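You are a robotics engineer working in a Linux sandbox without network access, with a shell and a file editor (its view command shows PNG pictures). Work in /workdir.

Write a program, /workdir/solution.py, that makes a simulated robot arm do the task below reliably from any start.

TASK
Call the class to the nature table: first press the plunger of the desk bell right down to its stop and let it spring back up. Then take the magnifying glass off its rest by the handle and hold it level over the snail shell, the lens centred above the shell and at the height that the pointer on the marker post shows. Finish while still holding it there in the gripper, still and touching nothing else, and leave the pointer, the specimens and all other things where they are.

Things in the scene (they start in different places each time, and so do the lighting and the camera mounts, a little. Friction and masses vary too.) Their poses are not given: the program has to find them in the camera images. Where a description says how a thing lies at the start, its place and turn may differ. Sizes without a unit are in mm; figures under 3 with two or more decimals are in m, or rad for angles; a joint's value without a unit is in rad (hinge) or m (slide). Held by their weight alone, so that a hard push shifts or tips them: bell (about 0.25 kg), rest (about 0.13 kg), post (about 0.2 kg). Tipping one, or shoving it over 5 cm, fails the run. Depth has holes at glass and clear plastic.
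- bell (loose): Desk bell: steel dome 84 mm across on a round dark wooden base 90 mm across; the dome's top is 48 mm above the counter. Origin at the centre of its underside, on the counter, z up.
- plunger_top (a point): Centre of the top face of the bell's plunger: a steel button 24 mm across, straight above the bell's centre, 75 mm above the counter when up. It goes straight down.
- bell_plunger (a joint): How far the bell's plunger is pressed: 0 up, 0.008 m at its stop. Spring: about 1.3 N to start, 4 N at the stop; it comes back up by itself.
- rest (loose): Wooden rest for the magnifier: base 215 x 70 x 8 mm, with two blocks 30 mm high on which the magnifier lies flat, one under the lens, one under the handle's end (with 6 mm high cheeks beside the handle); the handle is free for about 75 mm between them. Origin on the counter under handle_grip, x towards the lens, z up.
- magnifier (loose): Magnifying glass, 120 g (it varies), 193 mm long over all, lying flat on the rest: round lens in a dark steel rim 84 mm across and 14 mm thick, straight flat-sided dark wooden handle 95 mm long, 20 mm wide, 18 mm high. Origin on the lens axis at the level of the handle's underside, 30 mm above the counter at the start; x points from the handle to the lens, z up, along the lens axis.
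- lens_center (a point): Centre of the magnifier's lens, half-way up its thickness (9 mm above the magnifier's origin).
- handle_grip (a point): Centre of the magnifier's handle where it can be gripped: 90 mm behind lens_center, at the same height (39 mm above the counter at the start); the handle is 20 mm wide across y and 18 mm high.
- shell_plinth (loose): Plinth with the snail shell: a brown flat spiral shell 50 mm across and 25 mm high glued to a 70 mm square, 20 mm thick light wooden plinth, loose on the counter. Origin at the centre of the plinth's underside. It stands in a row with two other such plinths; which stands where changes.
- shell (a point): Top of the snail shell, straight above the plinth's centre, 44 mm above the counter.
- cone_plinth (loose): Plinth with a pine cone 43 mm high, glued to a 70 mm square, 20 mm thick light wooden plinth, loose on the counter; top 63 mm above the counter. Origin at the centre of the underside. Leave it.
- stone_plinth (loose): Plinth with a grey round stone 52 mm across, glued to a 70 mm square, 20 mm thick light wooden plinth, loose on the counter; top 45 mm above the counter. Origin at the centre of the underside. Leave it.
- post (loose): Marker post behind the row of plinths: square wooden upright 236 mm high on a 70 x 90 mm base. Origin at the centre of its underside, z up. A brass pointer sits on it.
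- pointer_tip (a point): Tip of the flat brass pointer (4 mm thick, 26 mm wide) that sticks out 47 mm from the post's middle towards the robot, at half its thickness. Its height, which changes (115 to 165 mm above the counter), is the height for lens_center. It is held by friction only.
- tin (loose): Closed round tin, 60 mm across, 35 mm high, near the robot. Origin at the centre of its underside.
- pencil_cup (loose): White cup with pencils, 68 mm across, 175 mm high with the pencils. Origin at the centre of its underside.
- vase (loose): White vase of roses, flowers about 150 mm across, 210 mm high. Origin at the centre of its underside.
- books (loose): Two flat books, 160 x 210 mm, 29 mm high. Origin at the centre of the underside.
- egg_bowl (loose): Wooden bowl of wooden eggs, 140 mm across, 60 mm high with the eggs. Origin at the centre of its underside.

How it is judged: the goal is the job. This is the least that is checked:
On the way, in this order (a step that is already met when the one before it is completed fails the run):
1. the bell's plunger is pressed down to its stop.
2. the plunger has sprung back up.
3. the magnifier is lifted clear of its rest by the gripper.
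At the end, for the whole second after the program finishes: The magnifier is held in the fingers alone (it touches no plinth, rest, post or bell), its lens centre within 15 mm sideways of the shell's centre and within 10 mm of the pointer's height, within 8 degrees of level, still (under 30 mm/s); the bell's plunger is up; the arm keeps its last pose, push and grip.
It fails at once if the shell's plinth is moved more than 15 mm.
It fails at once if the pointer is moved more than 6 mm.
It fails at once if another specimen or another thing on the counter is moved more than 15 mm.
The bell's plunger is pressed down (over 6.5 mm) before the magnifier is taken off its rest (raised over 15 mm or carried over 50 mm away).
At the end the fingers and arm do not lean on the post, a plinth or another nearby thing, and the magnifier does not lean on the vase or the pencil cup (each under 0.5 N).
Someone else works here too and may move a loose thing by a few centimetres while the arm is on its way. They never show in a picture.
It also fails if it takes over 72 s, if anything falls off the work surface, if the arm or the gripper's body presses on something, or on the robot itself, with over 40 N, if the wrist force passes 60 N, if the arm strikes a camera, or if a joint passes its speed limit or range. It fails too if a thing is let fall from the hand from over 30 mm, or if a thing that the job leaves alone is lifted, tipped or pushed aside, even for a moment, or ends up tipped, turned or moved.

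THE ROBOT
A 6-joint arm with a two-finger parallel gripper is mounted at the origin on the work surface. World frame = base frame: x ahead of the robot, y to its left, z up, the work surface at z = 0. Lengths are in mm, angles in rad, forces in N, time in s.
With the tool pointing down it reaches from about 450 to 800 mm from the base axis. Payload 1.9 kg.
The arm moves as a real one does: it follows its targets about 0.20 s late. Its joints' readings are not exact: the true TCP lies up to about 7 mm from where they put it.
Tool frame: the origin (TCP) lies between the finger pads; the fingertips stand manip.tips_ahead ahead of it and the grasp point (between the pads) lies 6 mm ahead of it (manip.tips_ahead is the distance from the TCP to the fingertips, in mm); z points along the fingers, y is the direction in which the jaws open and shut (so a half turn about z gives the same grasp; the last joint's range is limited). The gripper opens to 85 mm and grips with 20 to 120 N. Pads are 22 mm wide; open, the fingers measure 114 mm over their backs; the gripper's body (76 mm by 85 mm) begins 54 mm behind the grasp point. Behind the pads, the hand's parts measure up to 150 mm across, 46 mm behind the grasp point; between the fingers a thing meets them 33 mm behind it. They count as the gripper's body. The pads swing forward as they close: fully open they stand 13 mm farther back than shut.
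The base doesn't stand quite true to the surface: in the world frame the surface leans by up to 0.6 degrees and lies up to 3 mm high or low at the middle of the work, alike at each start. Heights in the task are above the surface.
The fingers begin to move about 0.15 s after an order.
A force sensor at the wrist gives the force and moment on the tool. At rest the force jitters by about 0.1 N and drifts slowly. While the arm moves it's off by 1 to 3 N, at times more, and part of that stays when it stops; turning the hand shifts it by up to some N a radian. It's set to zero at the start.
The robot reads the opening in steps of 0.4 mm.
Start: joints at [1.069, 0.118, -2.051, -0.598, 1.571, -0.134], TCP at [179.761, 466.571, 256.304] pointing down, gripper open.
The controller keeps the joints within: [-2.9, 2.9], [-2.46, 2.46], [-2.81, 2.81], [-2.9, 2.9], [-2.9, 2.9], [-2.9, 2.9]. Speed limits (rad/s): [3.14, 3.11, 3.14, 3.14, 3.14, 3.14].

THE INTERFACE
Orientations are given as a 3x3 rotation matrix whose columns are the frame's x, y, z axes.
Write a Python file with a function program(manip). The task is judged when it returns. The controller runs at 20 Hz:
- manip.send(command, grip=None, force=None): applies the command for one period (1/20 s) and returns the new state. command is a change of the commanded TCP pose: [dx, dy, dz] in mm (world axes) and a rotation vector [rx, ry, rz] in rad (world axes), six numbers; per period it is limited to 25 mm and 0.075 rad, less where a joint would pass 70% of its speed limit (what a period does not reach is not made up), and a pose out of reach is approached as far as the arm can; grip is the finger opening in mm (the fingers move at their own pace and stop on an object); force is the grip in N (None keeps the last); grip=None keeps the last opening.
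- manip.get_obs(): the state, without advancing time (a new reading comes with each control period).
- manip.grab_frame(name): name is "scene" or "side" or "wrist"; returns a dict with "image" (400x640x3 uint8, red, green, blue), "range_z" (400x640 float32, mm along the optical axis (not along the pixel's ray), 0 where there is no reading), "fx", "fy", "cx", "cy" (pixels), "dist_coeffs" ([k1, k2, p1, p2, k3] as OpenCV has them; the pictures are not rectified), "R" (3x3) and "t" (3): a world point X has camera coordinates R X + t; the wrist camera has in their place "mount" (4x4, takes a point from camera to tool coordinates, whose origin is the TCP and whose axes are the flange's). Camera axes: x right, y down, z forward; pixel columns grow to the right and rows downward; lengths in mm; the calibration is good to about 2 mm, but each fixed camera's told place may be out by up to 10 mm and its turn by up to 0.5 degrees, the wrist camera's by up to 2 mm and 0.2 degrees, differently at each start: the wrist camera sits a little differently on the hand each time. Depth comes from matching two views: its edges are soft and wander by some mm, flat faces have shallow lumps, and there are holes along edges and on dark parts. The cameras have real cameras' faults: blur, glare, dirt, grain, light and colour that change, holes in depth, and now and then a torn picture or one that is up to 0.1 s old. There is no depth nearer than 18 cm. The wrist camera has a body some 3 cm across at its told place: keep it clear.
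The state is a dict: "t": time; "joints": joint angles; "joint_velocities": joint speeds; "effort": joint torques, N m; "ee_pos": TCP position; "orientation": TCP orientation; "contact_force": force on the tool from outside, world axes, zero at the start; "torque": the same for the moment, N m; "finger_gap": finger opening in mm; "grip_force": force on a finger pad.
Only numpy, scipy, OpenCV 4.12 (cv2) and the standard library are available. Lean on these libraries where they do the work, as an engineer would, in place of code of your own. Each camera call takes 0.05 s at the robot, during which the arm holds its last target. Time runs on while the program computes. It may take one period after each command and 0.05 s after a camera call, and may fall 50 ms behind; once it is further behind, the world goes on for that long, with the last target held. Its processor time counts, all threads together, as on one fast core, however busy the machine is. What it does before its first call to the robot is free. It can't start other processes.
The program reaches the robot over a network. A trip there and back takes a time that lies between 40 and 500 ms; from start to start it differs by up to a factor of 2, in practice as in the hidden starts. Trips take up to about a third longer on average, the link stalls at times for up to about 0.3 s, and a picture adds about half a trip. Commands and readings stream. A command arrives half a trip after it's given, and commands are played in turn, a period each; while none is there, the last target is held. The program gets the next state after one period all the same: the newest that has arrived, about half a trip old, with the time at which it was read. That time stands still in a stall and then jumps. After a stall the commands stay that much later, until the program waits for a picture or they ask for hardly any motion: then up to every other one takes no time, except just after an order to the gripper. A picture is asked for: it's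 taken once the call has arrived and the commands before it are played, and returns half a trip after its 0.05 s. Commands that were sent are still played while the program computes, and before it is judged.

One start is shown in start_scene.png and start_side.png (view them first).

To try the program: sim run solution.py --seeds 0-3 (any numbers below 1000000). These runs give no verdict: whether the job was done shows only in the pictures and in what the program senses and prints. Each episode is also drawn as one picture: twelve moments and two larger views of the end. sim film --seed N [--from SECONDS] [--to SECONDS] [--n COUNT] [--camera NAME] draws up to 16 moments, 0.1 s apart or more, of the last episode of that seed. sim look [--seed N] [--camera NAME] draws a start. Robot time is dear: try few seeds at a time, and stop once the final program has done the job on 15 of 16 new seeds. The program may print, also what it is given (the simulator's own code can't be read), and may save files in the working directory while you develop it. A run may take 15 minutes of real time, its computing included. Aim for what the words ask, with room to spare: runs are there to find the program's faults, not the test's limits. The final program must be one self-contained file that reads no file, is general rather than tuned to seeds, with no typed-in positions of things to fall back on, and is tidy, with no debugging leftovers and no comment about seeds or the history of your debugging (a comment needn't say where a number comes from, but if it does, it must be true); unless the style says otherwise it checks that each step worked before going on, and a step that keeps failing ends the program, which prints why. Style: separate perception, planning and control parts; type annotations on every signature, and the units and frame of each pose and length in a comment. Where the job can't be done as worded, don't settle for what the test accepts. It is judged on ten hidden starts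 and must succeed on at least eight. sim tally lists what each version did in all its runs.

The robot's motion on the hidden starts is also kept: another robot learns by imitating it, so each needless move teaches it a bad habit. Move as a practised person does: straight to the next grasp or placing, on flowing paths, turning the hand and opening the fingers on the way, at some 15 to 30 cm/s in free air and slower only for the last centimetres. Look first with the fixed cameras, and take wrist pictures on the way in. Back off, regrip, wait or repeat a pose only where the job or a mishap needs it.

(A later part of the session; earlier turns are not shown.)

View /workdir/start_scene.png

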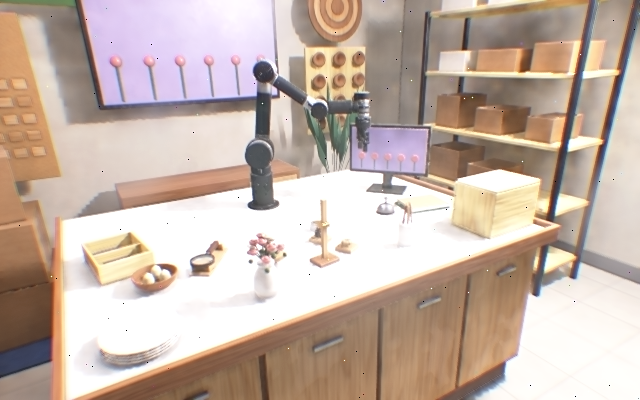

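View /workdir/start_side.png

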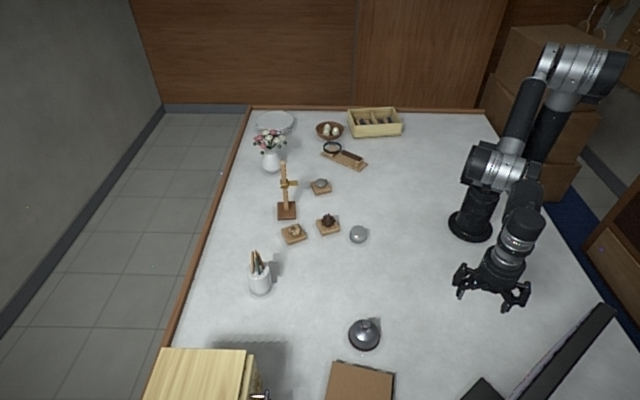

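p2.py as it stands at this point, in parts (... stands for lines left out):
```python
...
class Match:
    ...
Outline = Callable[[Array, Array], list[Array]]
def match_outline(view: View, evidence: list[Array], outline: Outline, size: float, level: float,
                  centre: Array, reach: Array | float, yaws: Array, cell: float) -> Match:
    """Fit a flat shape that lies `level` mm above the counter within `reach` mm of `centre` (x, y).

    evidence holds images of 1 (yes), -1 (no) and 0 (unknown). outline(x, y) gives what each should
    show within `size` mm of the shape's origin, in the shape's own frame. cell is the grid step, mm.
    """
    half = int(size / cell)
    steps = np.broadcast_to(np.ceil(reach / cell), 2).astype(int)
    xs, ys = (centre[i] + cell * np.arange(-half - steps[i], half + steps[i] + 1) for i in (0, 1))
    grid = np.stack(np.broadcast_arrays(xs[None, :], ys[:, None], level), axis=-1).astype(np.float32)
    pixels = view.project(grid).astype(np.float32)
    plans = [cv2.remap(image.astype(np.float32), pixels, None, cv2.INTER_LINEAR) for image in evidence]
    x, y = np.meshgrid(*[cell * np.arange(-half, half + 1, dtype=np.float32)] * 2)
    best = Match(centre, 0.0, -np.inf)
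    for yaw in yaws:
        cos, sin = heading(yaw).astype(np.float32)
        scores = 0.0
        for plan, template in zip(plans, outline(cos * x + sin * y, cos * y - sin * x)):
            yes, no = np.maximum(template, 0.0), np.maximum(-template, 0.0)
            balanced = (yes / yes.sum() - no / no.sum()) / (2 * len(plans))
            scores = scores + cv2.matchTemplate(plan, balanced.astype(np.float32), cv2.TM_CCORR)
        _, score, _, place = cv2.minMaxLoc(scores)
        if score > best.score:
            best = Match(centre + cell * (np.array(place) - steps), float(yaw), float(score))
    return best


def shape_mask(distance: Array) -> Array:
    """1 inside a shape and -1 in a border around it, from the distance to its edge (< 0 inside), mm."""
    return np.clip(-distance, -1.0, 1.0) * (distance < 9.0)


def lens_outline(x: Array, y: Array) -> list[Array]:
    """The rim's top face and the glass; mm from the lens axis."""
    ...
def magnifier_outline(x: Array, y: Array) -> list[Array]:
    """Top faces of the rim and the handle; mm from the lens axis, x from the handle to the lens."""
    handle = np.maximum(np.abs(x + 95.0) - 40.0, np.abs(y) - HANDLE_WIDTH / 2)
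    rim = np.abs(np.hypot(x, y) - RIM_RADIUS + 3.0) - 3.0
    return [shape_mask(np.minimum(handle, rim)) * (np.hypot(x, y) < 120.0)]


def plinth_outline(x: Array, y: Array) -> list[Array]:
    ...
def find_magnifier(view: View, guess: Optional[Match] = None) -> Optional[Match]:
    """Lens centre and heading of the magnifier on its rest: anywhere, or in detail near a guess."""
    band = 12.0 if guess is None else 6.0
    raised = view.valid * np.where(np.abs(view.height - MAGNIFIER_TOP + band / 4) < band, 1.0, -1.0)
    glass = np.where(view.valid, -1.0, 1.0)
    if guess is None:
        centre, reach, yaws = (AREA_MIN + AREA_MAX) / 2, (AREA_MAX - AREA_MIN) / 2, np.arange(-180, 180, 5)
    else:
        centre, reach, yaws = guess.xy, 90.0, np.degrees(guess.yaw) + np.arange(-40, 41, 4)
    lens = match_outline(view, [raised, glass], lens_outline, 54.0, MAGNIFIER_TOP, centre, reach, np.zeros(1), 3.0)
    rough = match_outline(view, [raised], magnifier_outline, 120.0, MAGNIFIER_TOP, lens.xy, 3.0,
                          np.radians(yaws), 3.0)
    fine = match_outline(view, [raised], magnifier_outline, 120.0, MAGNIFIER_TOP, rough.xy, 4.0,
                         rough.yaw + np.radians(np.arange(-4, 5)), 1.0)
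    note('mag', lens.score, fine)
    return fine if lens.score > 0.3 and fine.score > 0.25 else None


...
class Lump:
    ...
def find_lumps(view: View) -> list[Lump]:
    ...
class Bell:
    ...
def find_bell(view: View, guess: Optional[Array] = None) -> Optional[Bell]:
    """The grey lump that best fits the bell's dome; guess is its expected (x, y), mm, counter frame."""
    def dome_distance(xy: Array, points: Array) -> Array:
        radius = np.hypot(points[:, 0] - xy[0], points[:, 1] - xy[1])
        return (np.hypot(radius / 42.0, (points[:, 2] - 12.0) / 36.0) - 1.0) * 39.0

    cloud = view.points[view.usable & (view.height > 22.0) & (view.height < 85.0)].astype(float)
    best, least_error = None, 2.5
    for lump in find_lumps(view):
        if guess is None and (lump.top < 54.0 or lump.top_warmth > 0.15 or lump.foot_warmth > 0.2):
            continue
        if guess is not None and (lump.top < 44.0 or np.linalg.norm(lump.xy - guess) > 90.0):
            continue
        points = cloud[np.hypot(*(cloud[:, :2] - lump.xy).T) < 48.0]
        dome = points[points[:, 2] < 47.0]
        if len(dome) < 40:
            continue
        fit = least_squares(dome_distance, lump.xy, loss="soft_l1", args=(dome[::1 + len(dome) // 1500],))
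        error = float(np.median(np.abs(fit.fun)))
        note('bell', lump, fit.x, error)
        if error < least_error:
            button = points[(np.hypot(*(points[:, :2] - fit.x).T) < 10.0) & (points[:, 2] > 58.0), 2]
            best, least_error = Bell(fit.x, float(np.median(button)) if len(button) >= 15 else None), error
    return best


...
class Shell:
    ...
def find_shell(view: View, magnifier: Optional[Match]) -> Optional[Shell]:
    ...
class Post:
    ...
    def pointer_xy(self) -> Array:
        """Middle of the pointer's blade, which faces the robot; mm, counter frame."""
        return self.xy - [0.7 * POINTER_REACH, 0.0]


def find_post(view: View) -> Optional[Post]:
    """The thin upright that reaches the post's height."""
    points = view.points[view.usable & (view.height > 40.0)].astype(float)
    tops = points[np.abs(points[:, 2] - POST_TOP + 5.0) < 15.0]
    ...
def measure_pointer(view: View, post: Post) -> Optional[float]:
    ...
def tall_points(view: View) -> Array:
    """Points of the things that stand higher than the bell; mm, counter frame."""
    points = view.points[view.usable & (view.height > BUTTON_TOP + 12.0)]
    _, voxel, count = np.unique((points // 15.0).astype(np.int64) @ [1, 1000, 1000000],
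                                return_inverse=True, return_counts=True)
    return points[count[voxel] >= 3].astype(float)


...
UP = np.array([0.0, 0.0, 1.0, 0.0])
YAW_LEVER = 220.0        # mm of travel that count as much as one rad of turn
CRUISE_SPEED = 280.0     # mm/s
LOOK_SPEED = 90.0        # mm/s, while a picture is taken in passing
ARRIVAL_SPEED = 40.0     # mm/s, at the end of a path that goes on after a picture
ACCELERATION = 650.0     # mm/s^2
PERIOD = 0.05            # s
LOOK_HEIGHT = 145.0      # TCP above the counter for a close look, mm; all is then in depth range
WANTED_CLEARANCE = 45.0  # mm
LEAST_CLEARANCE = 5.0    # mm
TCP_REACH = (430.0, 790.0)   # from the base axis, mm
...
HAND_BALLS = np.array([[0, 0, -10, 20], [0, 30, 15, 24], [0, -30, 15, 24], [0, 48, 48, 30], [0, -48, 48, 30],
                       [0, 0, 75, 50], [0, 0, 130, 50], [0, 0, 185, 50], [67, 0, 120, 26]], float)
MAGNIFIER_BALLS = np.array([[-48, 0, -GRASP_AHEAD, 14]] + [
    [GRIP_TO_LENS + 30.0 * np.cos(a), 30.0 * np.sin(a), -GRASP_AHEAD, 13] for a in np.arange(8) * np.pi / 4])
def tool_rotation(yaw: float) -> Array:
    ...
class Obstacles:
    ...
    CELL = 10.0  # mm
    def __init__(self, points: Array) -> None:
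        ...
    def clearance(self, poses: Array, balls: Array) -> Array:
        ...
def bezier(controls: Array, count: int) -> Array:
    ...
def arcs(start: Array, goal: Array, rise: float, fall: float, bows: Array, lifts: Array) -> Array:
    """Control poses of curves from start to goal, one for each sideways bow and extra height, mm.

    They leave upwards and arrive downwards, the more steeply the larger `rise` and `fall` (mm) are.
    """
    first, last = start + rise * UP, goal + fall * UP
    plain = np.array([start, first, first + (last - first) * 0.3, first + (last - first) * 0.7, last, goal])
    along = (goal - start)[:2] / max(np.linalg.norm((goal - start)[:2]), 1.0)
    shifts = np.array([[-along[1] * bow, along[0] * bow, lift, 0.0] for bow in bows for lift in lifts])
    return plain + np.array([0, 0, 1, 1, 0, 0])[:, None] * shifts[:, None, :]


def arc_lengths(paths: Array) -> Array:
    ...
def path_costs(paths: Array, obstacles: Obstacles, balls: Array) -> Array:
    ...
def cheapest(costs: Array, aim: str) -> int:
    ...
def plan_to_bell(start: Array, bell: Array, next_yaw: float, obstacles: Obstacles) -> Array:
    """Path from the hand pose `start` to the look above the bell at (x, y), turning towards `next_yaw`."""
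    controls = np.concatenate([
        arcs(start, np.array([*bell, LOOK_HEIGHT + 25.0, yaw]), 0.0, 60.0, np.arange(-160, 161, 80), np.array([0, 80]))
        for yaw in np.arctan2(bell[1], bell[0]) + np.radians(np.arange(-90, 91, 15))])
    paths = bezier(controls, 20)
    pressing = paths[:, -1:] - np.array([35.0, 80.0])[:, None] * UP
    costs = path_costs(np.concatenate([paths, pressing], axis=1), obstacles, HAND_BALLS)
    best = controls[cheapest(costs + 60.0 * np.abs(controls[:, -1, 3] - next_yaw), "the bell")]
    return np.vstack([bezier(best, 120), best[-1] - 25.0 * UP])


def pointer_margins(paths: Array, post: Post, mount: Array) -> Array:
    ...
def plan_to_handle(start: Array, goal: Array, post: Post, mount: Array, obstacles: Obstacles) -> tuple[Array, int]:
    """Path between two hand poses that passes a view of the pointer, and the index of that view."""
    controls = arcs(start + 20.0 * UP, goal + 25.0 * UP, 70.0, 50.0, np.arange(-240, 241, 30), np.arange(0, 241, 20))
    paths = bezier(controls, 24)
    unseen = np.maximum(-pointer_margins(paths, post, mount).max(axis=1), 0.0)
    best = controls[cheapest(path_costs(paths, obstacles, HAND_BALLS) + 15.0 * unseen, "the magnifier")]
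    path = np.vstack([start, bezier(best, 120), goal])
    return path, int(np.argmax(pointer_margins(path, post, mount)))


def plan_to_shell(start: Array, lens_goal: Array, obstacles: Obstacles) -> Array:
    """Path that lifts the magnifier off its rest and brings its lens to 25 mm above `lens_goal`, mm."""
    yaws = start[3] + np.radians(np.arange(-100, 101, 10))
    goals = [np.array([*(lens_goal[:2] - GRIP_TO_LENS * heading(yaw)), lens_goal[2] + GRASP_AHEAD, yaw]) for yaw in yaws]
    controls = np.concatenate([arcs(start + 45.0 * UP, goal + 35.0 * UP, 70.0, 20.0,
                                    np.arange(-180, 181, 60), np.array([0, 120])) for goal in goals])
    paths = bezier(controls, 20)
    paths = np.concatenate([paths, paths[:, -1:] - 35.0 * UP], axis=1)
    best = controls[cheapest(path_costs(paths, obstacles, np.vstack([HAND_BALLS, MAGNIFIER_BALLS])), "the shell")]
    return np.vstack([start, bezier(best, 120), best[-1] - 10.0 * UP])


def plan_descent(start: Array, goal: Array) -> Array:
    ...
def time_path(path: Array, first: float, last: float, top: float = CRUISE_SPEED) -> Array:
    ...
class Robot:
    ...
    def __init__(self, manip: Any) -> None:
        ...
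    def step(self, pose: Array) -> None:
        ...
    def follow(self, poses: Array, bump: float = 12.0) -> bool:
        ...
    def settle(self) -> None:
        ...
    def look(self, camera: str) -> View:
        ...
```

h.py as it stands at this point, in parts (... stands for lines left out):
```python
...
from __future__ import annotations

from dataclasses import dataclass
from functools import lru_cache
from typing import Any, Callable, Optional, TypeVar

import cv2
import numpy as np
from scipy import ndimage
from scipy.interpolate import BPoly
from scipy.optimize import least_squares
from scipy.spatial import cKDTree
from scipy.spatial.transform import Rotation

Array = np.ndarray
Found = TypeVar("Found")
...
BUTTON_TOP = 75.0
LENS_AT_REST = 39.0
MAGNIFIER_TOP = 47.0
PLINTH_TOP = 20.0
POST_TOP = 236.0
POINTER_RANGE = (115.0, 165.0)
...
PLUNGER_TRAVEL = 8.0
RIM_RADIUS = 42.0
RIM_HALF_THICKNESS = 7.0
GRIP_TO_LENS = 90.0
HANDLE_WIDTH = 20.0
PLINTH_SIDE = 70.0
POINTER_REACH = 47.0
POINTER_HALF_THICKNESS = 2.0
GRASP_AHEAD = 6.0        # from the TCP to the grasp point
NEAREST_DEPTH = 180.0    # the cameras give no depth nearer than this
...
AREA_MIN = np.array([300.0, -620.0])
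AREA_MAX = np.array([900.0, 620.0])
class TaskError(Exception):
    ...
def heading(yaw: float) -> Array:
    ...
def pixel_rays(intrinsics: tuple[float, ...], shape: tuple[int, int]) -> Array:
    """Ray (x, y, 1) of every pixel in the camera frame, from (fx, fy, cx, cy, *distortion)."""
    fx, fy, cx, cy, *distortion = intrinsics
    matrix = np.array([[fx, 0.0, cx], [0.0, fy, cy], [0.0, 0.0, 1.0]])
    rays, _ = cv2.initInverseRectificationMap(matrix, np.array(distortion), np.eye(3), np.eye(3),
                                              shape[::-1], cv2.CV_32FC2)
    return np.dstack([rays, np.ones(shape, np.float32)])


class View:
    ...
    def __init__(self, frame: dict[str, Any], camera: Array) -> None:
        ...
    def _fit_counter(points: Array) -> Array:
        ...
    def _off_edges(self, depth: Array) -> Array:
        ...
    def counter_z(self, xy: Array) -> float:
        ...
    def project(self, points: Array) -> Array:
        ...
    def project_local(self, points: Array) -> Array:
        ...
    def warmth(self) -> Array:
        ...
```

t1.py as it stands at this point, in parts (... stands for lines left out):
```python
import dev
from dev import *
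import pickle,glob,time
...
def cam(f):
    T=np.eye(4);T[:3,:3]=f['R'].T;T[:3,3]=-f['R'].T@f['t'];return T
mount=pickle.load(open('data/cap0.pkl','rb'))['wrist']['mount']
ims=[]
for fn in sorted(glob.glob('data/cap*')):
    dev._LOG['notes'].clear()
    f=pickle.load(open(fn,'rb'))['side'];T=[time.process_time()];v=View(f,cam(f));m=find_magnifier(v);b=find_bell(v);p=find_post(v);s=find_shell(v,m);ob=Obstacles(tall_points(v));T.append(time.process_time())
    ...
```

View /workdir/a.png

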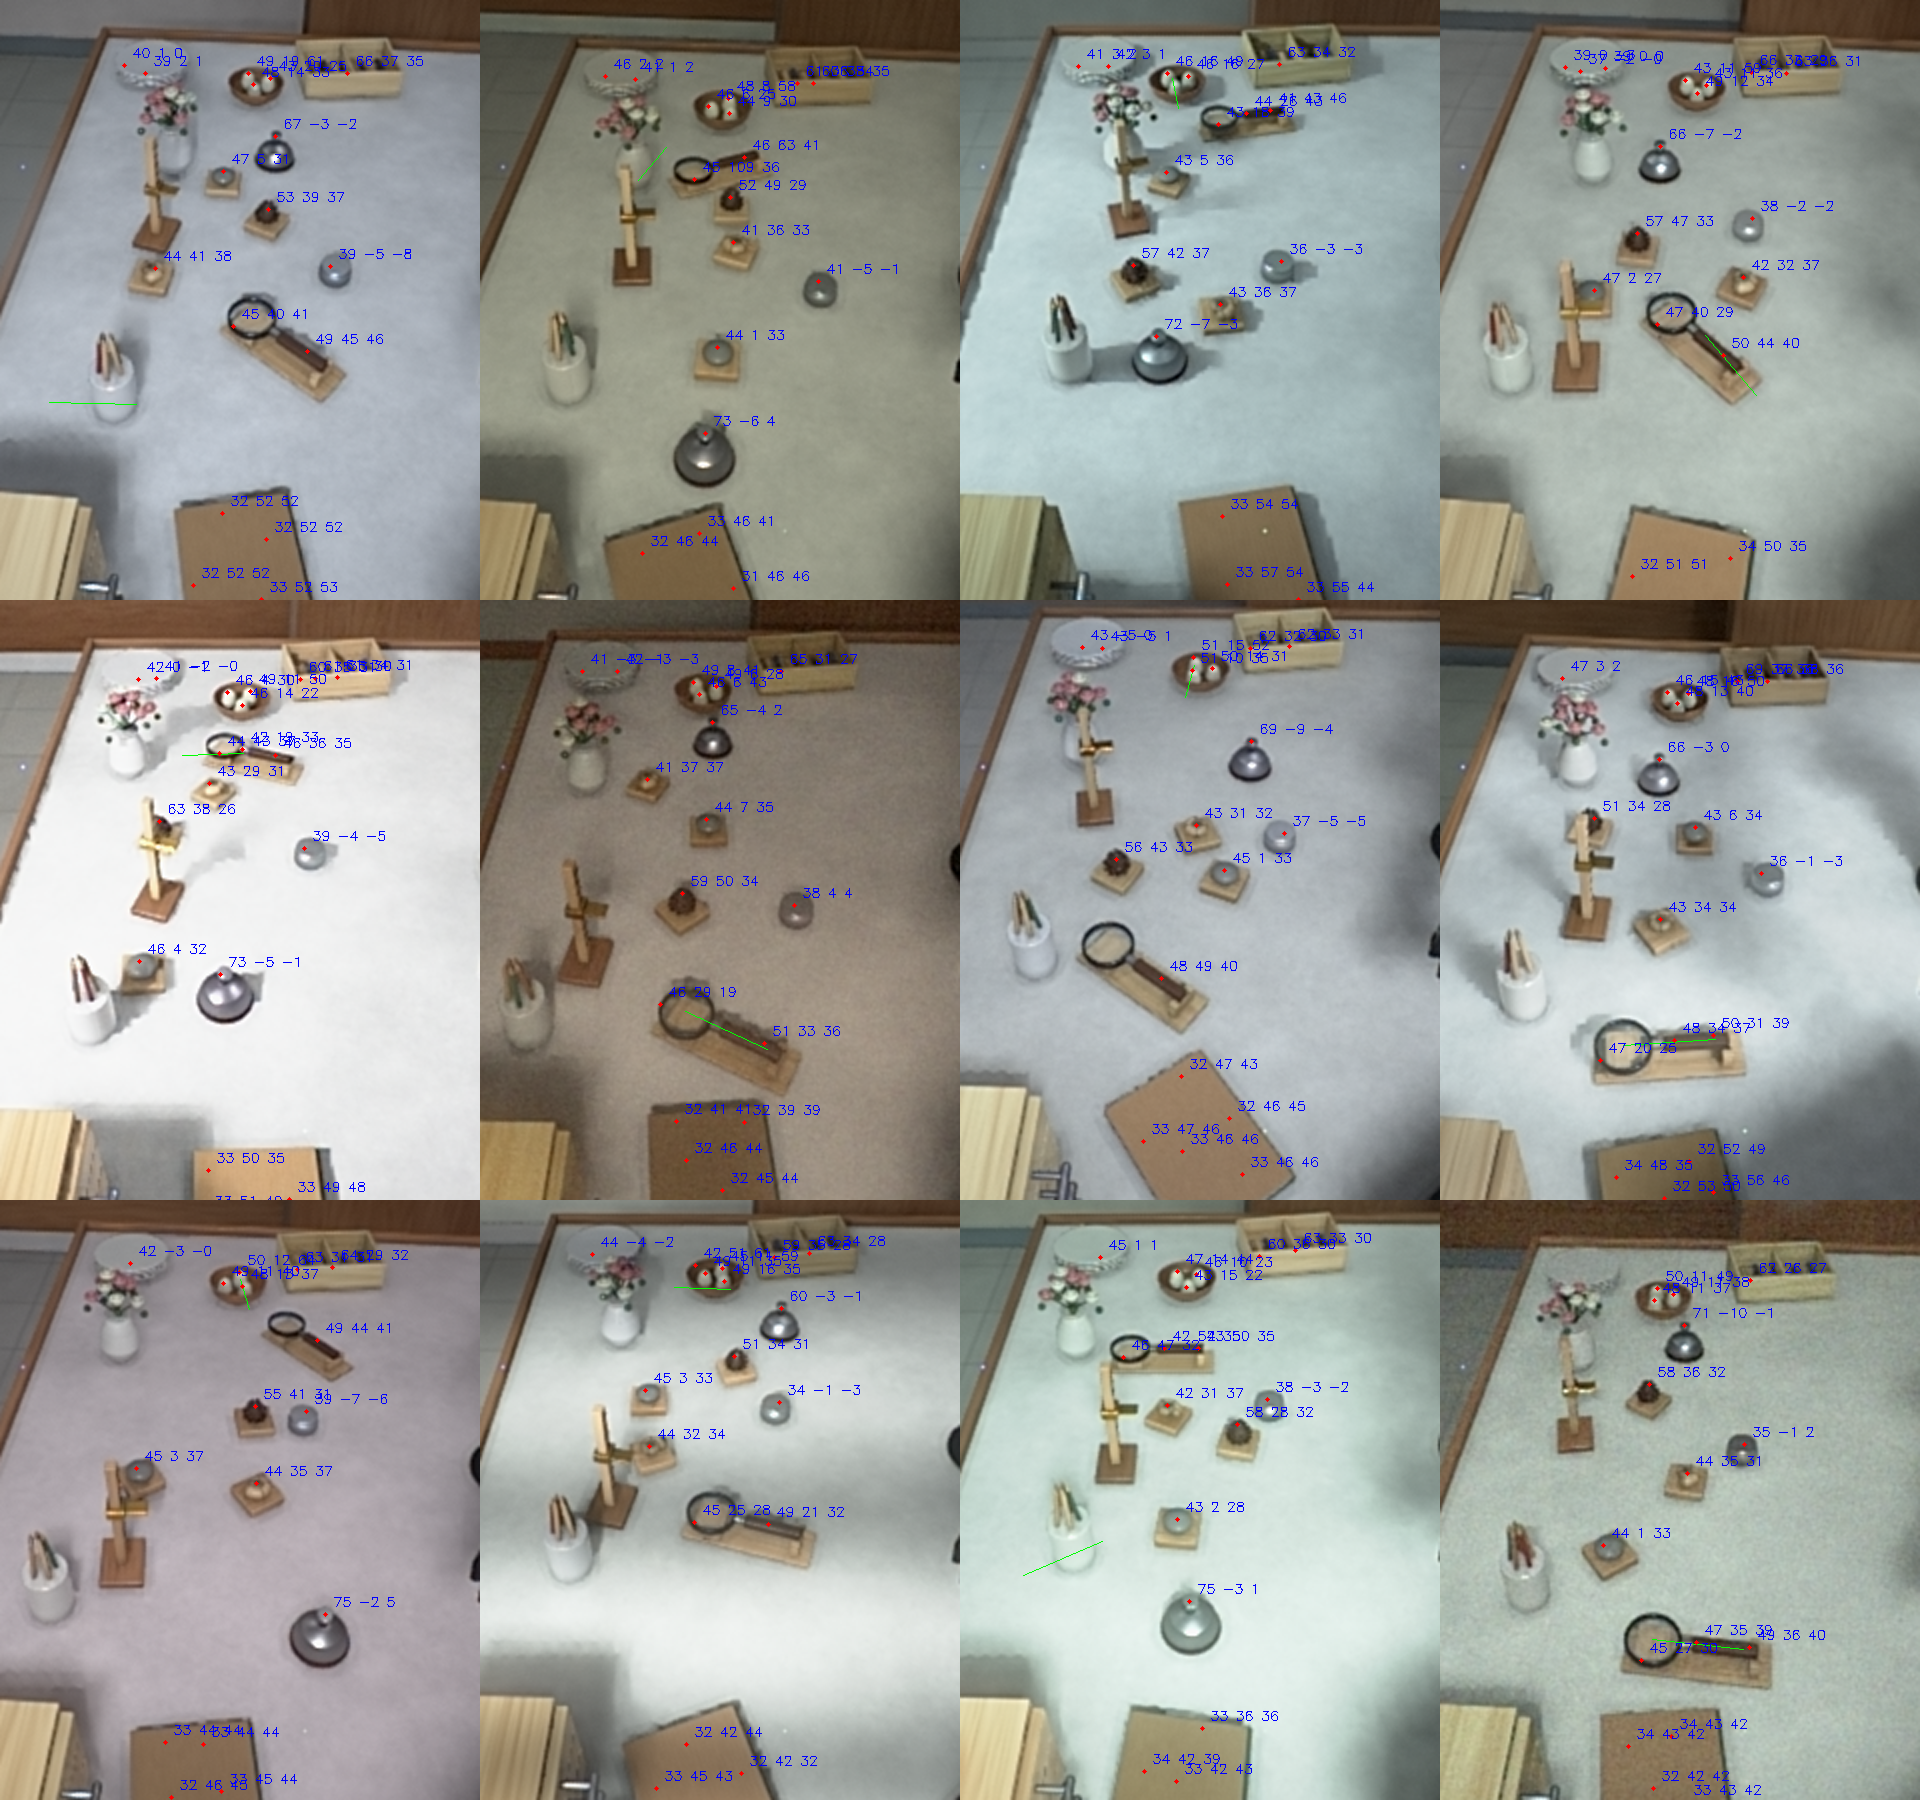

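```bash
cd /workdir; sed -i 's/best, least_error = None, 2.5/best, least_error = None, 6.0 if guess is None else 2.0/' p2.py; cat h.py p2.py p3.py devtail.py > dev.py; python3 -m cProfile -s tottime t1.py | cut -c1-260 | head -45
```

View /workdir/a.png

```text
0 mag 0.63 0.54 bell ['1.94'] shell ['36.39', '30.82', '22.21', '37.5', '37.06', '35.05', '0.0'] ptr 125 clr [134. 113.  69.] apex [248.   4.  49.] r 643 [699.   7.   9.  18.]
1 mag 0.56 0.42 bell ['1.1'] shell ['1.37', '18.37', '31.03', '34.39'] ptr 133 clr [167. 109.  39.] apex [224.   0.  52.] r 438 [608.   7.   9.  16.]
2 mag 0.49 0.46 bell ['1.17'] shell ['0.15', '39.18', '33.33'] ptr 140 clr [ 92.  76. 118.] apex [236.   3.  45.] r 441 [488.   5.   6.  11.]
3 mag 0.65 0.58 bell ['1.88'] shell ['1.77', '27.7', '33.81', '36.79'] ptr 150 clr [58. 38. 88.] apex [236.   4.  85.] r 421 [386.   4.   6.  11.]
4 mag 0.48 0.43 bell ['1.76'] shell ['31.02', '0.23', '36.31'] ptr 150 clr [137.  60. 101.] apex [248.   2.  68.] r 532 [392.   4.   6.  11.]
5 mag 0.69 0.65 bell ['2.13'] shell ['28.19', '32.22', '34.17', '28.31', '34.62', '36.53', '1.09'] ptr 139 clr [183. 162.  44.] apex [248.   6.  69.] r 617 [394.   6.   8.  15.]
54365 mag 0.69 0.59 bell ['1.58'] shell ['31.2', '0.33', '39.38', '36.06', '31.52', '35.99'] ptr 155 clr [221. 131.  53.] apex [260.   1.  60.] r 470 [411.   4.   6.  10.]
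54990 mag 0.67 0.62 bell ['1.83'] shell ['34.72', '30.49', '39.89', '0.05', '27.46', '20.36'] ptr 143 clr [87. 61. 46.] apex [236.   1.  72.] r 485 [386.   4.   6.  10.]
55416 mag 0.47 0.4 bell ['1.16'] shell ['0.04', '32.16', '34.64', '34.11'] ptr 143 clr [220. 165. 179.] apex [322.  13.  60.] r 428 [394.   4.   6.  11.]
55426 mag 0.71 0.61 bell ['2.16'] shell ['14.61', '34.66', '38.59', '31.58', '0.9', '37.61'] ptr 135 clr [252. 156.  52.] apex [236.   2.  73.] r 565 [432.   6.   7.  12.]
55743 mag 0.45 0.42 bell ['1.15'] shell ['34.33', '39.33', '34.88', '1.41'] ptr 139 clr [147.  76.  35.] apex [236.   6.  62.] r 505 [399.   6.   6.  11.]
55856 mag 0.64 0.6 bell ['2.7'] shell ['34.62', '0.0', '24.65'] ptr 119 clr [144. 101. 143.] apex [224.   2.  59.] r 445 [434.   4.   6.  11.]
55868 mag 0.5 0.42 bell ['1.23'] shell ['0.8', '37.73', '38.69', '31.94'] ptr 143 clr [209. 164.  93.] apex [273.   6.  46.] r 422 [380.   4.   6.  11.]
55971 mag 0.5 0.33 bell ['1.53'] shell ['35.26', '1.05', '39.21', '36.5'] ptr 115 clr [112.  96. 144.] apex [236.   3.  42.] r 457 [400.   4.   6.  11.]
56054 mag 0.49 0.38 bell ['1.5'] shell ['35.72', '37.14', '0.1', '39.99', '35.55'] ptr 123 clr [127.  91. 110.] apex [224.   2.  42.] r 420 [432.   5.   8.  13.]
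56097 mag 0.48 0.39 bell ['1.04'] shell ['37.1', '30.68', '0.14', '22.27', '32.3'] ptr 122 clr [270. 122.  69.] apex [224.   1.  51.] r 466 [415.   4.   6.  12.]
56301 mag 0.69 0.63 bell ['2.53'] shell ['27.98', '0.05', '36.86', '36.91', '38.45'] ptr 144 clr [199. 115. 120.] apex [248.   6.  66.] r 418 [392.   4.   6.  11.]
56909 mag 0.59 0.54 bell ['2.27'] shell ['28.53', '27.79', '0.06'] ptr 132 clr [230. 132.  68.] apex [236.   1.  60.] r 518 [417.   4.   6.  11.]
56940 mag 0.58 0.57 bell ['2.03'] shell ['36.48', '35.96', '36.31', '37.75', '0.23', '38.5'] ptr 124 clr [211. 134.  53.] apex [236.   5.  66.] r 556 [487.   4.   6.  10.]
57306 mag 0.6 0.54 bell ['1.96'] shell ['35.86', '38.2', '2.7', '35.09', '34.23'] ptr 127 clr [221. 146.  84.] apex [248.   5.  61.] r 466 [393.   5.   7.  13.]
57418 mag 0.59 0.41 bell ['0.96'] shell ['0.06', '26.14', '38.03'] ptr 149 clr [ 96.  68. 153.] apex [248.   3.  57.] r 433 [465.   6.   8.  15.]
57631 mag 0.47 0.35 bell ['1.35'] shell ['34.52', '37.08', '36.56', '0.29'] ptr 131 clr [170.  58.  15.] apex [224.   5.  75.] r 588 [414.   6.   9.  13.]
57936 mag 0.43 0.44 bell ['1.2'] shell ['32.27', '1.22'] ptr 130 clr [ 96.  77. 106.] apex [236.  11.  65.] r 515 [425.   7.  10.  17.]
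58325 mag 0.47 0.38 bell ['1.35'] shell ['0.15', '39.5', '31.72', '36.82', '28.07'] ptr 139 clr [155. 142.  76.] apex [236.   0.  57.] r 431 [469.   4.   6.  15.]
         1089435 function calls (1070525 primitive calls) in 12.391 seconds

   Ordered by: internal time

   ncalls  tottime  percall  cumtime  percall filename:lineno(function)
     1992    7.379    0.004    7.379    0.004 {matchTemplate}
       48    0.415    0.009    0.736    0.015 dev.py:234(find_lumps)
     1944    0.310    0.000    0.392    0.000 dev.py:193(magnifier_outline)
       25    0.309    0.012    0.309    0.012 {built-in method _pickle.load}
      144    0.301    0.002    0.301    0.002 {built-in method scipy.ndimage._nd_image.geometric_transform}
       24    0.294    0.012    0.294    0.012 {built-in method scipy.ndimage._nd_image.euclidean_feature_transform}
     8787    0.215    0.000    0.215    0.000 {method 'astype' of 'numpy.ndarray' objects}
       72    0.211    0.003    0.285    0.004 dev.py:128(project_local)
       72    0.210    0.003    8.612    0.120 dev.py:154(match_outline)
    20668    0.197    0.000    0.197    0.000 {method 'reduce' of 'numpy.ufunc' objects}
       72    0.113    0.002    0.406    0.006 dev.py:123(project)
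      144    0.094    0.001    0.441    0.003 dev.py:421(clearance)
       24    0.088    0.004    0.561    0.023 _morphology.py:2436(distance_transform_edt)
      528    0.072    0.000    0.072    0.000 {built-in method marshal.loads}
        1    0.067    0.067    0.067    0.067 {initInverseRectificationMap}
    98/95    0.065    0.001    0.069    0.001 {built-in method _imp.create_dynamic}
```

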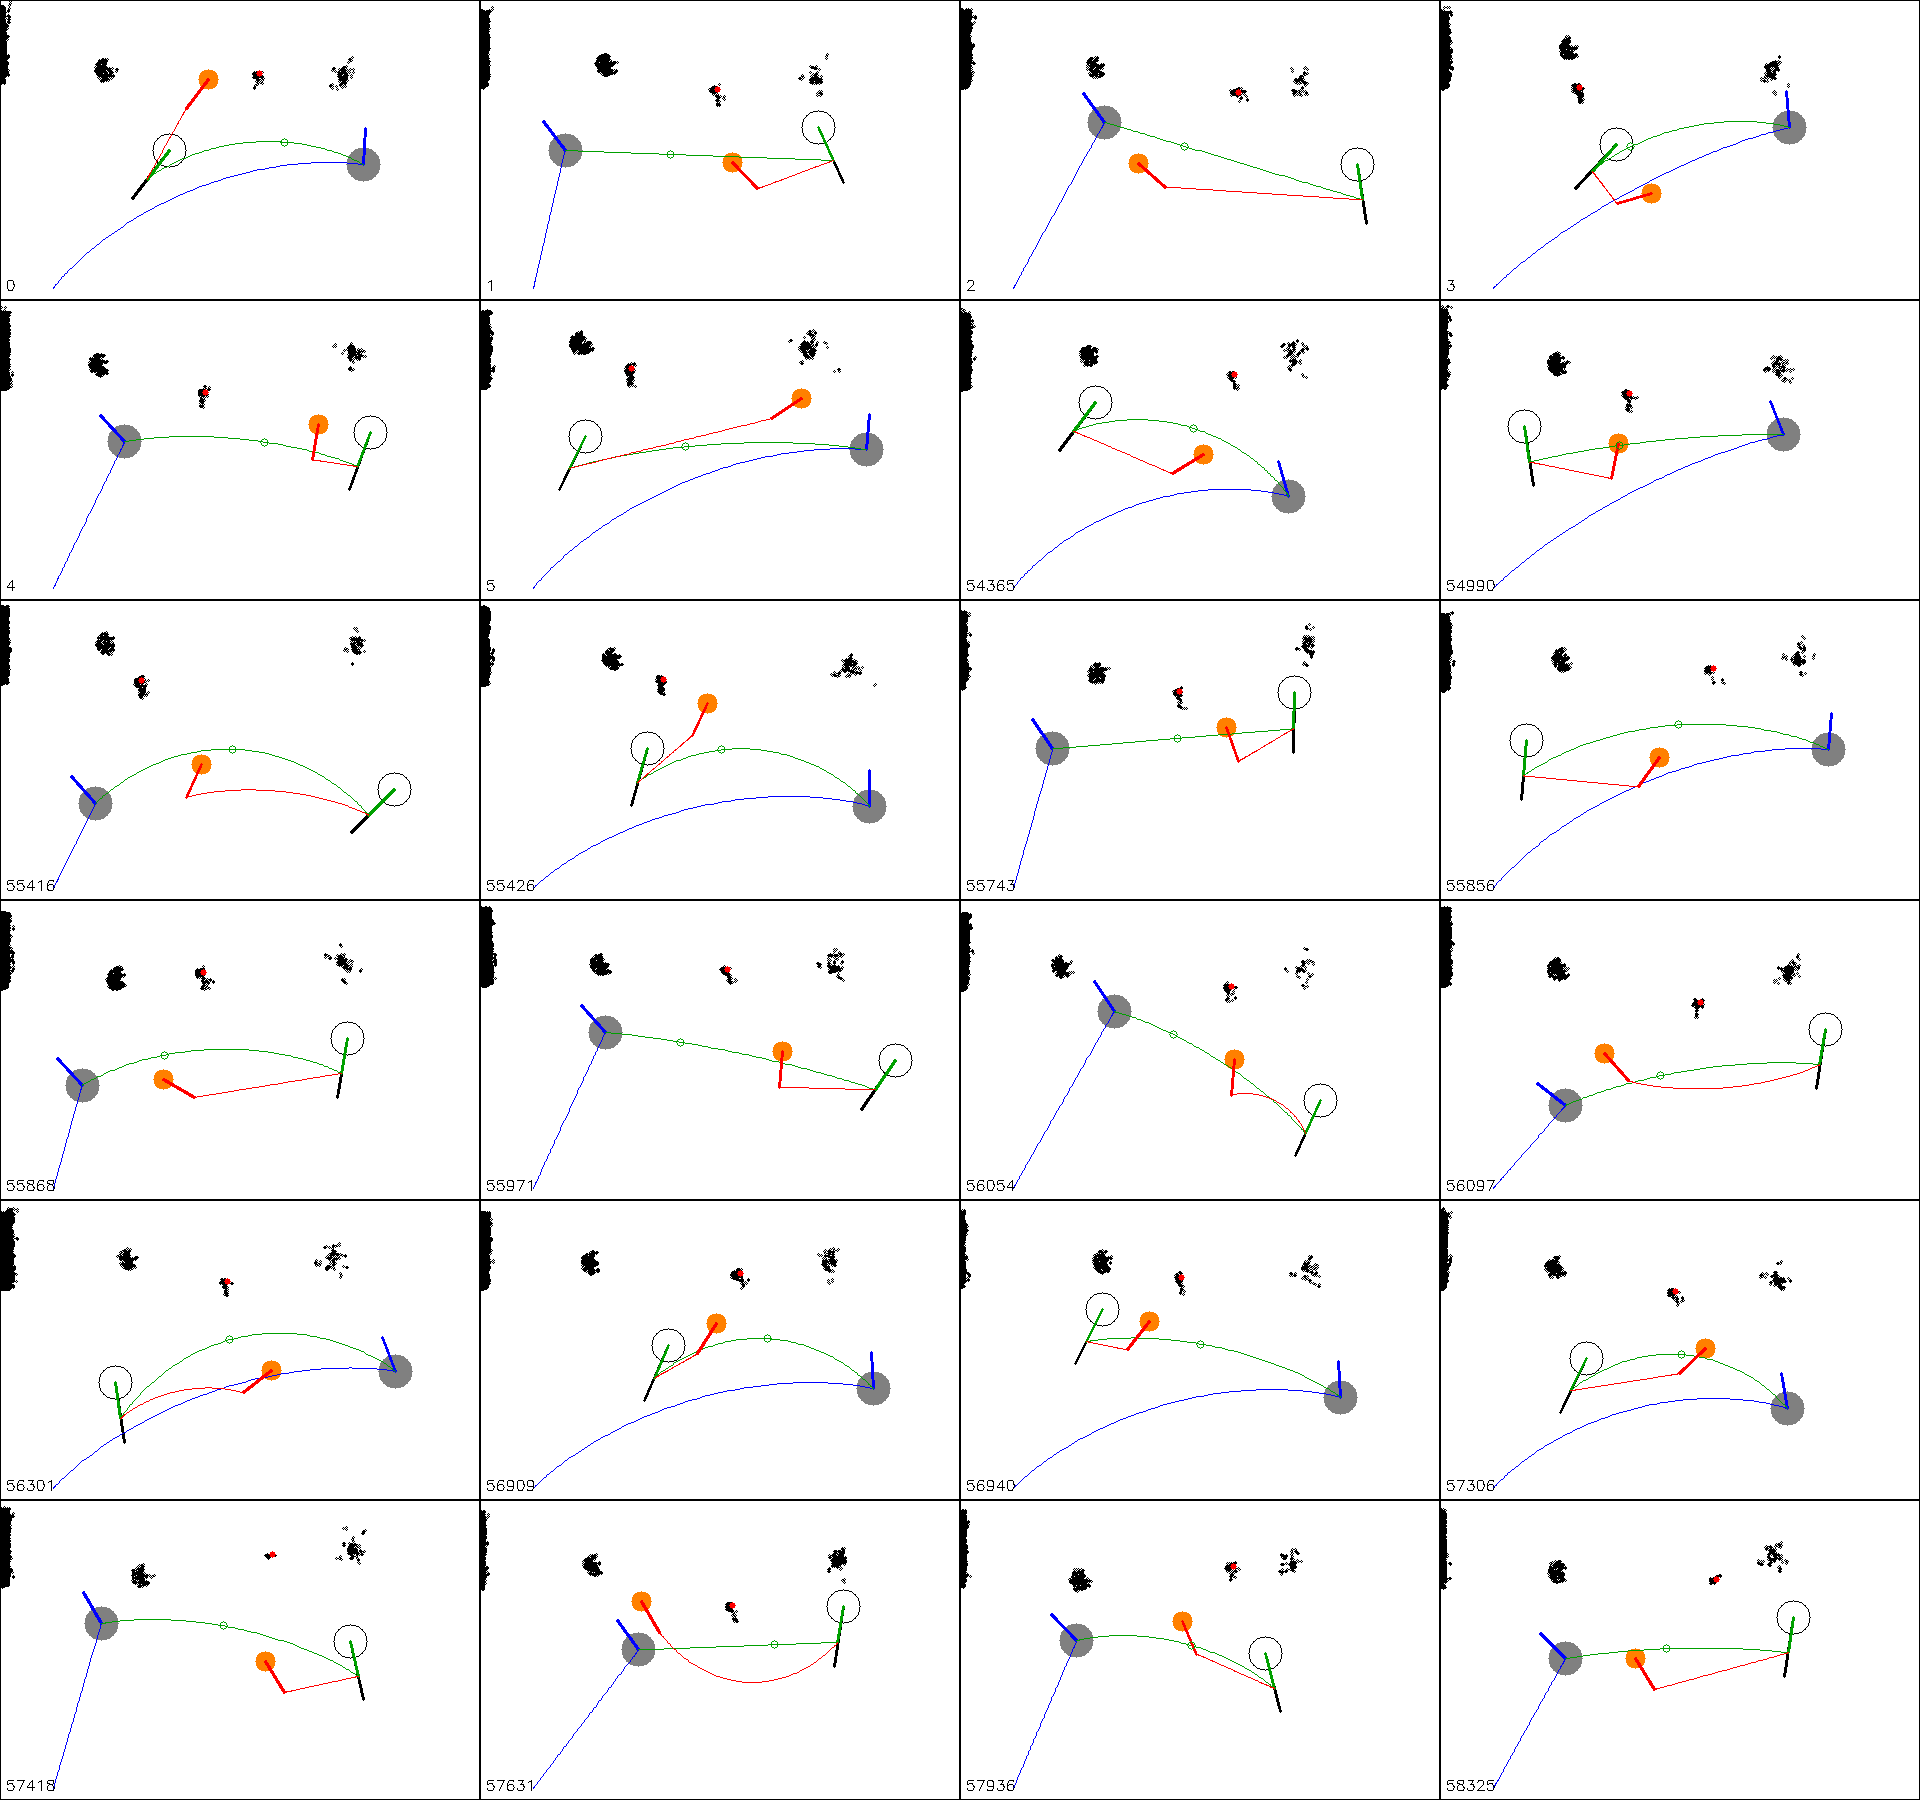

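```bash
cd /workdir; python3 - <<'E'
h=open('h.py').read()
i=h.index('    matrix = np.array([[fx');j=h.index('    return np.dstack([rays')
h=h[:i]+'''    quarter = np.array([[fx / 4, 0.0, (cx - 1.5) / 4], [0.0, fy / 4, (cy - 1.5) / 4], [0.0, 0.0, 1.0]])
    rays, _ = cv2.initInverseRectificationMap(quarter, np.array(distortion), np.eye(3), np.eye(3),
                                              (shape[1] // 4, shape[0] // 4), cv2.CV_32FC2)
    rays = cv2.resize(rays, shape[::-1])
'''+h[j:]
open('h.py','w').write(h)
s=open('p2.py').read()
i=s.index('    half = int(size / cell)');j=s.index('def shape_mask')
s=s[:i]+'''    steps = np.broadcast_to(np.ceil(reach / cell), 2).astype(int)
    half = steps + int(np.ceil(size / cell)) + 1
    xs, ys = (centre[i] + cell * np.arange(-half[i], half[i] + 1) for i in (0, 1))
    pixels = view.project(np.stack(np.broadcast_arrays(xs[:, None], ys, level), axis=-1)).astype(np.float32)
    plans = np.array([cv2.remap(image.astype(np.float32), pixels, None, cv2.INTER_LINEAR) for image in evidence])
    windows = sliding_window_view(plans, 2 * steps + 1, axis=(1, 2))

    samples = np.arange(0.5, size / max(cell, 1.5)) * max(cell, 1.5)
    x, y = np.meshgrid(*[np.r_[-samples[::-1], samples]] * 2)
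    wanted = np.array(outline(x, y)) * (np.hypot(x, y) < size)
    yes, no = np.maximum(wanted, 0.0), np.maximum(-wanted, 0.0)
    weights = yes / yes.sum(axis=(1, 2), keepdims=True) - no / no.sum(axis=(1, 2), keepdims=True)
    layer, row, column = np.nonzero(weights)
    weights = (weights[layer, row, column] / (2 * len(plans))).astype(np.float32)
    shape = (x + 1j * y)[row, column] / cell

    best = Match(centre, 0.0, -np.inf)
    for yaw in yaws:
        turned = np.round(shape * np.exp(1j * yaw)) + complex(*(half - steps))
        scores = np.tensordot(weights, windows[layer, turned.real.astype(int), turned.imag.astype(int)], 1)
        if scores.max() > best.score:
            place = np.unravel_index(np.argmax(scores), scores.shape)
            best = Match(centre + cell * (place - steps), float(yaw), float(scores.max()))
    return best


'''+s[j:]
s=s.replace("shape_mask(np.minimum(handle, rim)) * (np.hypot(x, y) < 120.0)","shape_mask(np.minimum(handle, rim))")
s=s.replace("centre, reach, np.zeros(1), 3.0)","centre, reach, np.zeros(1), 4.0)").replace("lens.xy, 3.0,\n","lens.xy, 4.0,\n").replace("np.radians(yaws), 3.0)","np.radians(yaws), 2.0)").replace("rough.xy, 4.0,","rough.xy, 3.0,")
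s=s.replace('''    shifts = np.array([[-along[1] * bow, along[0] * bow, lift, 0.0] for bow in bows for lift in lifts])
    return plain + np.array([0, 0, 1, 1, 0, 0])[:, None] * shifts[:, None, :]
''','''    early, late, lift = (grid.reshape(-1, 1) for grid in np.meshgrid(bows, bows, lifts))
    sideways = np.array([-along[1], along[0], 0.0, 0.0])
    controls = np.tile(plain, (len(lift), 1, 1))
    controls[:, 2] += early * sideways + lift * UP
    controls[:, 3] += late * sideways + lift * UP
    return controls
''').replace("one for each sideways bow and extra height, mm.","with each early and late bow and extra height, mm.")
s=s.replace("np.arange(-160, 161, 80), np.array([0, 80])","np.arange(-160, 161, 80), np.array([0, 80])").replace("np.arange(-240, 241, 30), np.arange(0, 241, 20)","np.arange(-240, 241, 60), np.arange(0, 241, 30)").replace("np.arange(-180, 181, 60), np.array([0, 120])","np.arange(-200, 201, 100), np.array([0, 120])").replace('''    paths = bezier(controls, 20)
    paths = np.concatenate([paths, paths[:, -1:] - 35''','''    paths = bezier(controls, 30)
    paths = np.concatenate([paths, paths[:, -1:] - 35''')
s=s.replace('''        return self.xy - [0.7 * POINTER_REACH, 0.0]
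''','''        return self.xy - [0.7 * POINTER_REACH, 0.0]

    def points(self) -> Array:
        """Top of the upright and the places that the pointer's tip may take; mm, counter frame."""
        tips = [[*(self.xy - POINTER_REACH * heading(yaw)), self.pointer + 10.0] for yaw in np.linspace(-0.5, 0.5, 5)]
        return np.array([[*self.xy, POST_TOP], *tips])
''')
s=s.replace("count[voxel] >= 3","count[voxel] >= 2")
open('p2.py','w').write(s)
E
sed -i 's/^from scipy import ndimage/from numpy.lib.stride_tricks import sliding_window_view\nfrom scipy import ndimage/' h.py
sed -i 's/Obstacles(tall_points(v))/Obstacles(np.vstack([tall_points(v),post.points()]))/' p3.py; sed -i 's/Obstacles(tall_points(v))/Obstacles(np.vstack([tall_points(v),p.points()]))/' t1.py
cat h.py p2.py p3.py devtail.py > dev.py; OMP_NUM_THREADS=1 python3 t1.py | sed 's/shell \[.*\] ptr/ptr/' && sim run dev.py --seeds 0-1
```

```text
0 mag 0.58 0.55 bell ['1.94'] ptr 125 clr [134. 113.  69.] apex [236.   3.  52.] r 643 [1101.   28.   28.   90.]
1 mag 0.51 0.42 bell ['1.1'] ptr 133 clr [167.  72.  39.] apex [219.   2.  53.] r 438 [296.  23.  27.  84.]
2 mag 0.46 0.46 bell ['1.17'] ptr 140 clr [92. 76. 86.] apex [236.   3.  45.] r 442 [188.  24.  28.  84.]
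3 mag 0.6 0.59 bell ['1.88'] ptr 150 clr [51. 38. 80.] apex [236.   2.  88.] r 422 [174.  23.  27.  82.]
4 mag 0.46 0.44 bell ['1.76'] ptr 150 clr [128.  68. 101.] apex [254.   2.  59.] r 532 [175.  25.  26.  87.]
5 mag 0.63 0.65 bell ['2.13'] ptr 139 clr [183. 142.  44.] apex [236.   3.  69.] r 617 [179.  35.  33. 168.]
54365 mag 0.58 0.6 bell ['1.58'] ptr 155 clr [216. 101.  52.] apex [254.   3.  64.] r 469 [1121.   25.   28.   92.]
54990 mag 0.59 0.62 bell ['1.83'] ptr 143 clr [87. 61. 41.] apex [236.   2.  72.] r 495 [191.  26.  29.  92.]
55416 mag 0.45 0.41 bell ['1.16'] ptr 143 clr [209. 166. 170.] apex [328.  19.  61.] r 427 [183.  25.  31.  97.]
55426 mag 0.63 0.61 bell ['2.16'] ptr 135 clr [236. 155.  53.] apex [236.   2.  73.] r 565 [183.  26.  30.  93.]
55743 mag 0.43 0.42 bell ['1.15'] ptr 139 clr [147.  76.  36.] apex [236.   6.  61.] r 506 [179.  23.  27.  91.]
55856 mag 0.59 0.61 bell ['2.7'] ptr 119 clr [137.  98. 143.] apex [219.   1.  65.] r 445 [174.  26.  28. 103.]
55868 mag 0.5 0.43 bell ['1.23'] ptr 143 clr [209. 133.  93.] apex [254.   4.  53.] r 422 [1112.   23.   26.   84.]
55971 mag 0.48 0.33 bell ['1.53'] ptr 115 clr [112.  96. 144.] apex [236.   5.  41.] r 457 [328.  22.  25.  78.]
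56054 mag 0.48 0.38 bell ['1.5'] ptr 123 clr [127.  85.  97.] apex [219.   0.  42.] r 420 [258.  22.  25.  79.]
56097 mag 0.45 0.4 bell ['1.04'] ptr 122 clr [268. 105.  48.] apex [219.   1.  50.] r 461 [206.  23.  25.  80.]
56301 mag 0.63 0.64 bell ['2.53'] ptr 144 clr [193. 137. 105.] apex [273.   2.  66.] r 418 [206.  22.  25.  79.]
56909 mag 0.55 0.54 bell ['2.27'] ptr 132 clr [225. 125.  52.] apex [236.   2.  60.] r 518 [184.  17.  19.  76.]
56940 mag 0.52 0.57 bell ['2.03'] ptr 124 clr [211.  96.  45.] apex [219.   1.  71.] r 556 [1056.   25.   27.   82.]
57306 mag 0.53 0.54 bell ['1.96'] ptr 127 clr [210. 121.  66.] apex [236.   0.  63.] r 466 [134.  15.  17.  54.]
57418 mag 0.54 0.42 bell ['0.96'] ptr 149 clr [ 96.  68. 153.] apex [254.   3.  59.] r 433 [119.  15.  17.  57.]
57631 mag 0.42 0.36 bell ['1.35'] ptr 131 clr [158.  62.  15.] apex [219.   2.  83.] r 586 [119.  15.  19.  59.]
57936 mag 0.39 0.45 bell ['1.2'] ptr 130 clr [96. 77. 91.] apex [236.  11.  65.] r 515 [118.  14.  17.  61.]
58325 mag 0.45 0.38 bell ['1.35'] ptr 139 clr [155. 139.  53.] apex [236.   1.  57.] r 431 [120.  15.  17.  58.]
seed 0: ran (16.44 s, 0.47 s of it while the program computed)
  peaks (forces smoothed over 0.04 s; joint_speed as a share of its limit): {'wrist_N': 32.36, 'joint_speed': 0.27}
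  printed:
    log 56554
    0 bell Lump(xy=array([ 584.1, -263. ]), top=65.59070587158203, top_warmth=-0.07497905194759369, foot_warmth=-0.016575511544942856, crowding=0.0) [581.1, -274.69] 1.88
    0 mag 0.6 Match(xy=array([538., 158.]), yaw=-0.767944870877505, score=0.5897364020347595)
    0 shell Lump(xy=array([416.8,  71.1]), top=41.42937088012695, top_warmth=0.3171456456184387, foot_warmth=0.3626410961151123, crowding=0.0) 1.77
    0 shell Lump(xy=array([442.6, 543.1]), top=34.25232696533203, top_warmth=0.5059106945991516, foot_warmth=0.3550596535205841, crowding=0.1256544502617801) 27.7
    0 shell Lump(xy=array([561.9, 573.4]), top=32.24943161010742, top_warmth=0.5074493288993835, foot_warmth=0.5074493288993835, crowding=0.09713375796178345) 35.42
    0 shell Lump(xy=array([605.9,  -8.9]), top=55.630374908447266, top_warmth=0.46745195984840393, foot_warmth=0.3195587694644928, crowding=0.0) 36.79
    0 Bell(xy=array([ 581.1, -274.7]), button=None) Match(xy=array([538., 158.]), yaw=-0.767944870877505, score=0.5897364020347595) Post(xy=array([680.5, 251.9]), pointer=149.56288146972656) Shell(xy=array([416.8,  71.1]), doubt=1.7713950267986578)
    4.38 bell Lump(xy=array([ 592.2, -273.2]), top=75.52198791503906, top_warmth=-0.07964541018009186, foot_warmth=-0.027911782264709473, crowding=0.5595026642984015) [584.63, -275.48] 0.45
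    4.38 Bell(xy=array([ 584.6, -275.5]), button=75.00907897949219) -5.72
    5.88 top 94.28
    8.03 ptr [677.9500122070312, 239.47000122070312, 158.57000732421875] 1.1100000143051147 23.4 25.67 583
    8.03 ptr [652.1699829101562, 245.97999572753906, 151.2899932861328] 0.6399999856948853 24.39 31.55 1118
    8.03 shell Lump(xy=array([416.5,  67.8]), top=42.611915588378906, top_warmth=0.3177778720855713, foot_warmth=0.4357801079750061, crowding=0.0) 3.46
    8.03 149.3 Shell(xy=array([416.5,  67.8]), doubt=3.4560143203405045)
    9.08 mag 0.5 Match(xy=array([538., 150.]), yaw=-0.767944870877505, score=0.6697402000427246)
    9.08 -6.1
seed 1: ran (16.52 s, 0.34 s of it while the program computed)
  peaks (forces smoothed over 0.04 s; joint_speed as a share of its limit): {'wrist_N': 25.69, 'joint_speed': 0.2}
  printed:
    log 56594
    0 bell Lump(xy=array([591.8, 246.3]), top=70.14463806152344, top_warmth=-0.06647798418998718, foot_warmth=-0.025317803025245667, crowding=0.08552631578947369) [594.2, 238.18] 1.17
    0 mag 0.46 Match(xy=array([ 489., -393.]), yaw=0.17453292519943295, score=0.4600706100463867)
    0 shell Lump(xy=array([491.5, 153.6]), top=43.015377044677734, top_warmth=0.35645753145217896, foot_warmth=0.37371641397476196, crowding=0.0) 0.15
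    0 shell Lump(xy=array([492.7, 507.5]), top=32.74736404418945, top_warmth=0.542224109172821, foot_warmth=0.5386331677436829, crowding=0.16029411764705884) 39.18
    0 shell Lump(xy=array([ 597.3, -198.2]), top=42.49090576171875, top_warmth=0.04931524395942688, foot_warmth=0.3589451014995575, crowding=0.0) 33.33
    0 Bell(xy=array([594.2, 238.2]), button=68.33102416992188) Match(xy=array([ 489., -393.]), yaw=0.17453292519943295, score=0.4600706100463867) Post(xy=array([669.5, -95.8]), pointer=140.32420043945314) Shell(xy=array([491.5, 153.6]), doubt=0.15350397000837412)
    2.86 bell Lump(xy=array([595.7, 244.4]), top=75.22588348388672, top_warmth=-0.13739995658397675, foot_warmth=-0.0363677442073822, crowding=0.514792899408284) [590.01, 238.46] 0.48
    2.86 Bell(xy=array([590. , 238.5]), button=74.78717803955078) -5.83
    4.56 top 94.17
    5.91 ptr [656.5399780273438, -92.27999877929688, 149.0500030517578] 0.8100000023841858 13.06 24.2 275
    5.91 ptr [635.0399780273438, -109.37999725341797, 142.3000030517578] 0.6399999856948853 24.78 29.35 913
    5.91 shell Lump(xy=array([489.4, 138. ]), top=42.5629997253418, top_warmth=0.3667505085468292, foot_warmth=0.4180438220500946, crowding=0.0) 0.89
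    5.91 140.27 Shell(xy=array([489.4, 138. ]), doubt=0.8885990692118062)
    8.2 mag 0.48 Match(xy=array([ 488., -396.]), yaw=0.20943951023931953, score=0.6321356296539307)
    8.2 -2.74
seed 0 drawn, picture: /workdir/pics/film_29_0.png
seed 1 drawn, picture: /workdir/pics/film_29_1.png
2 run
```

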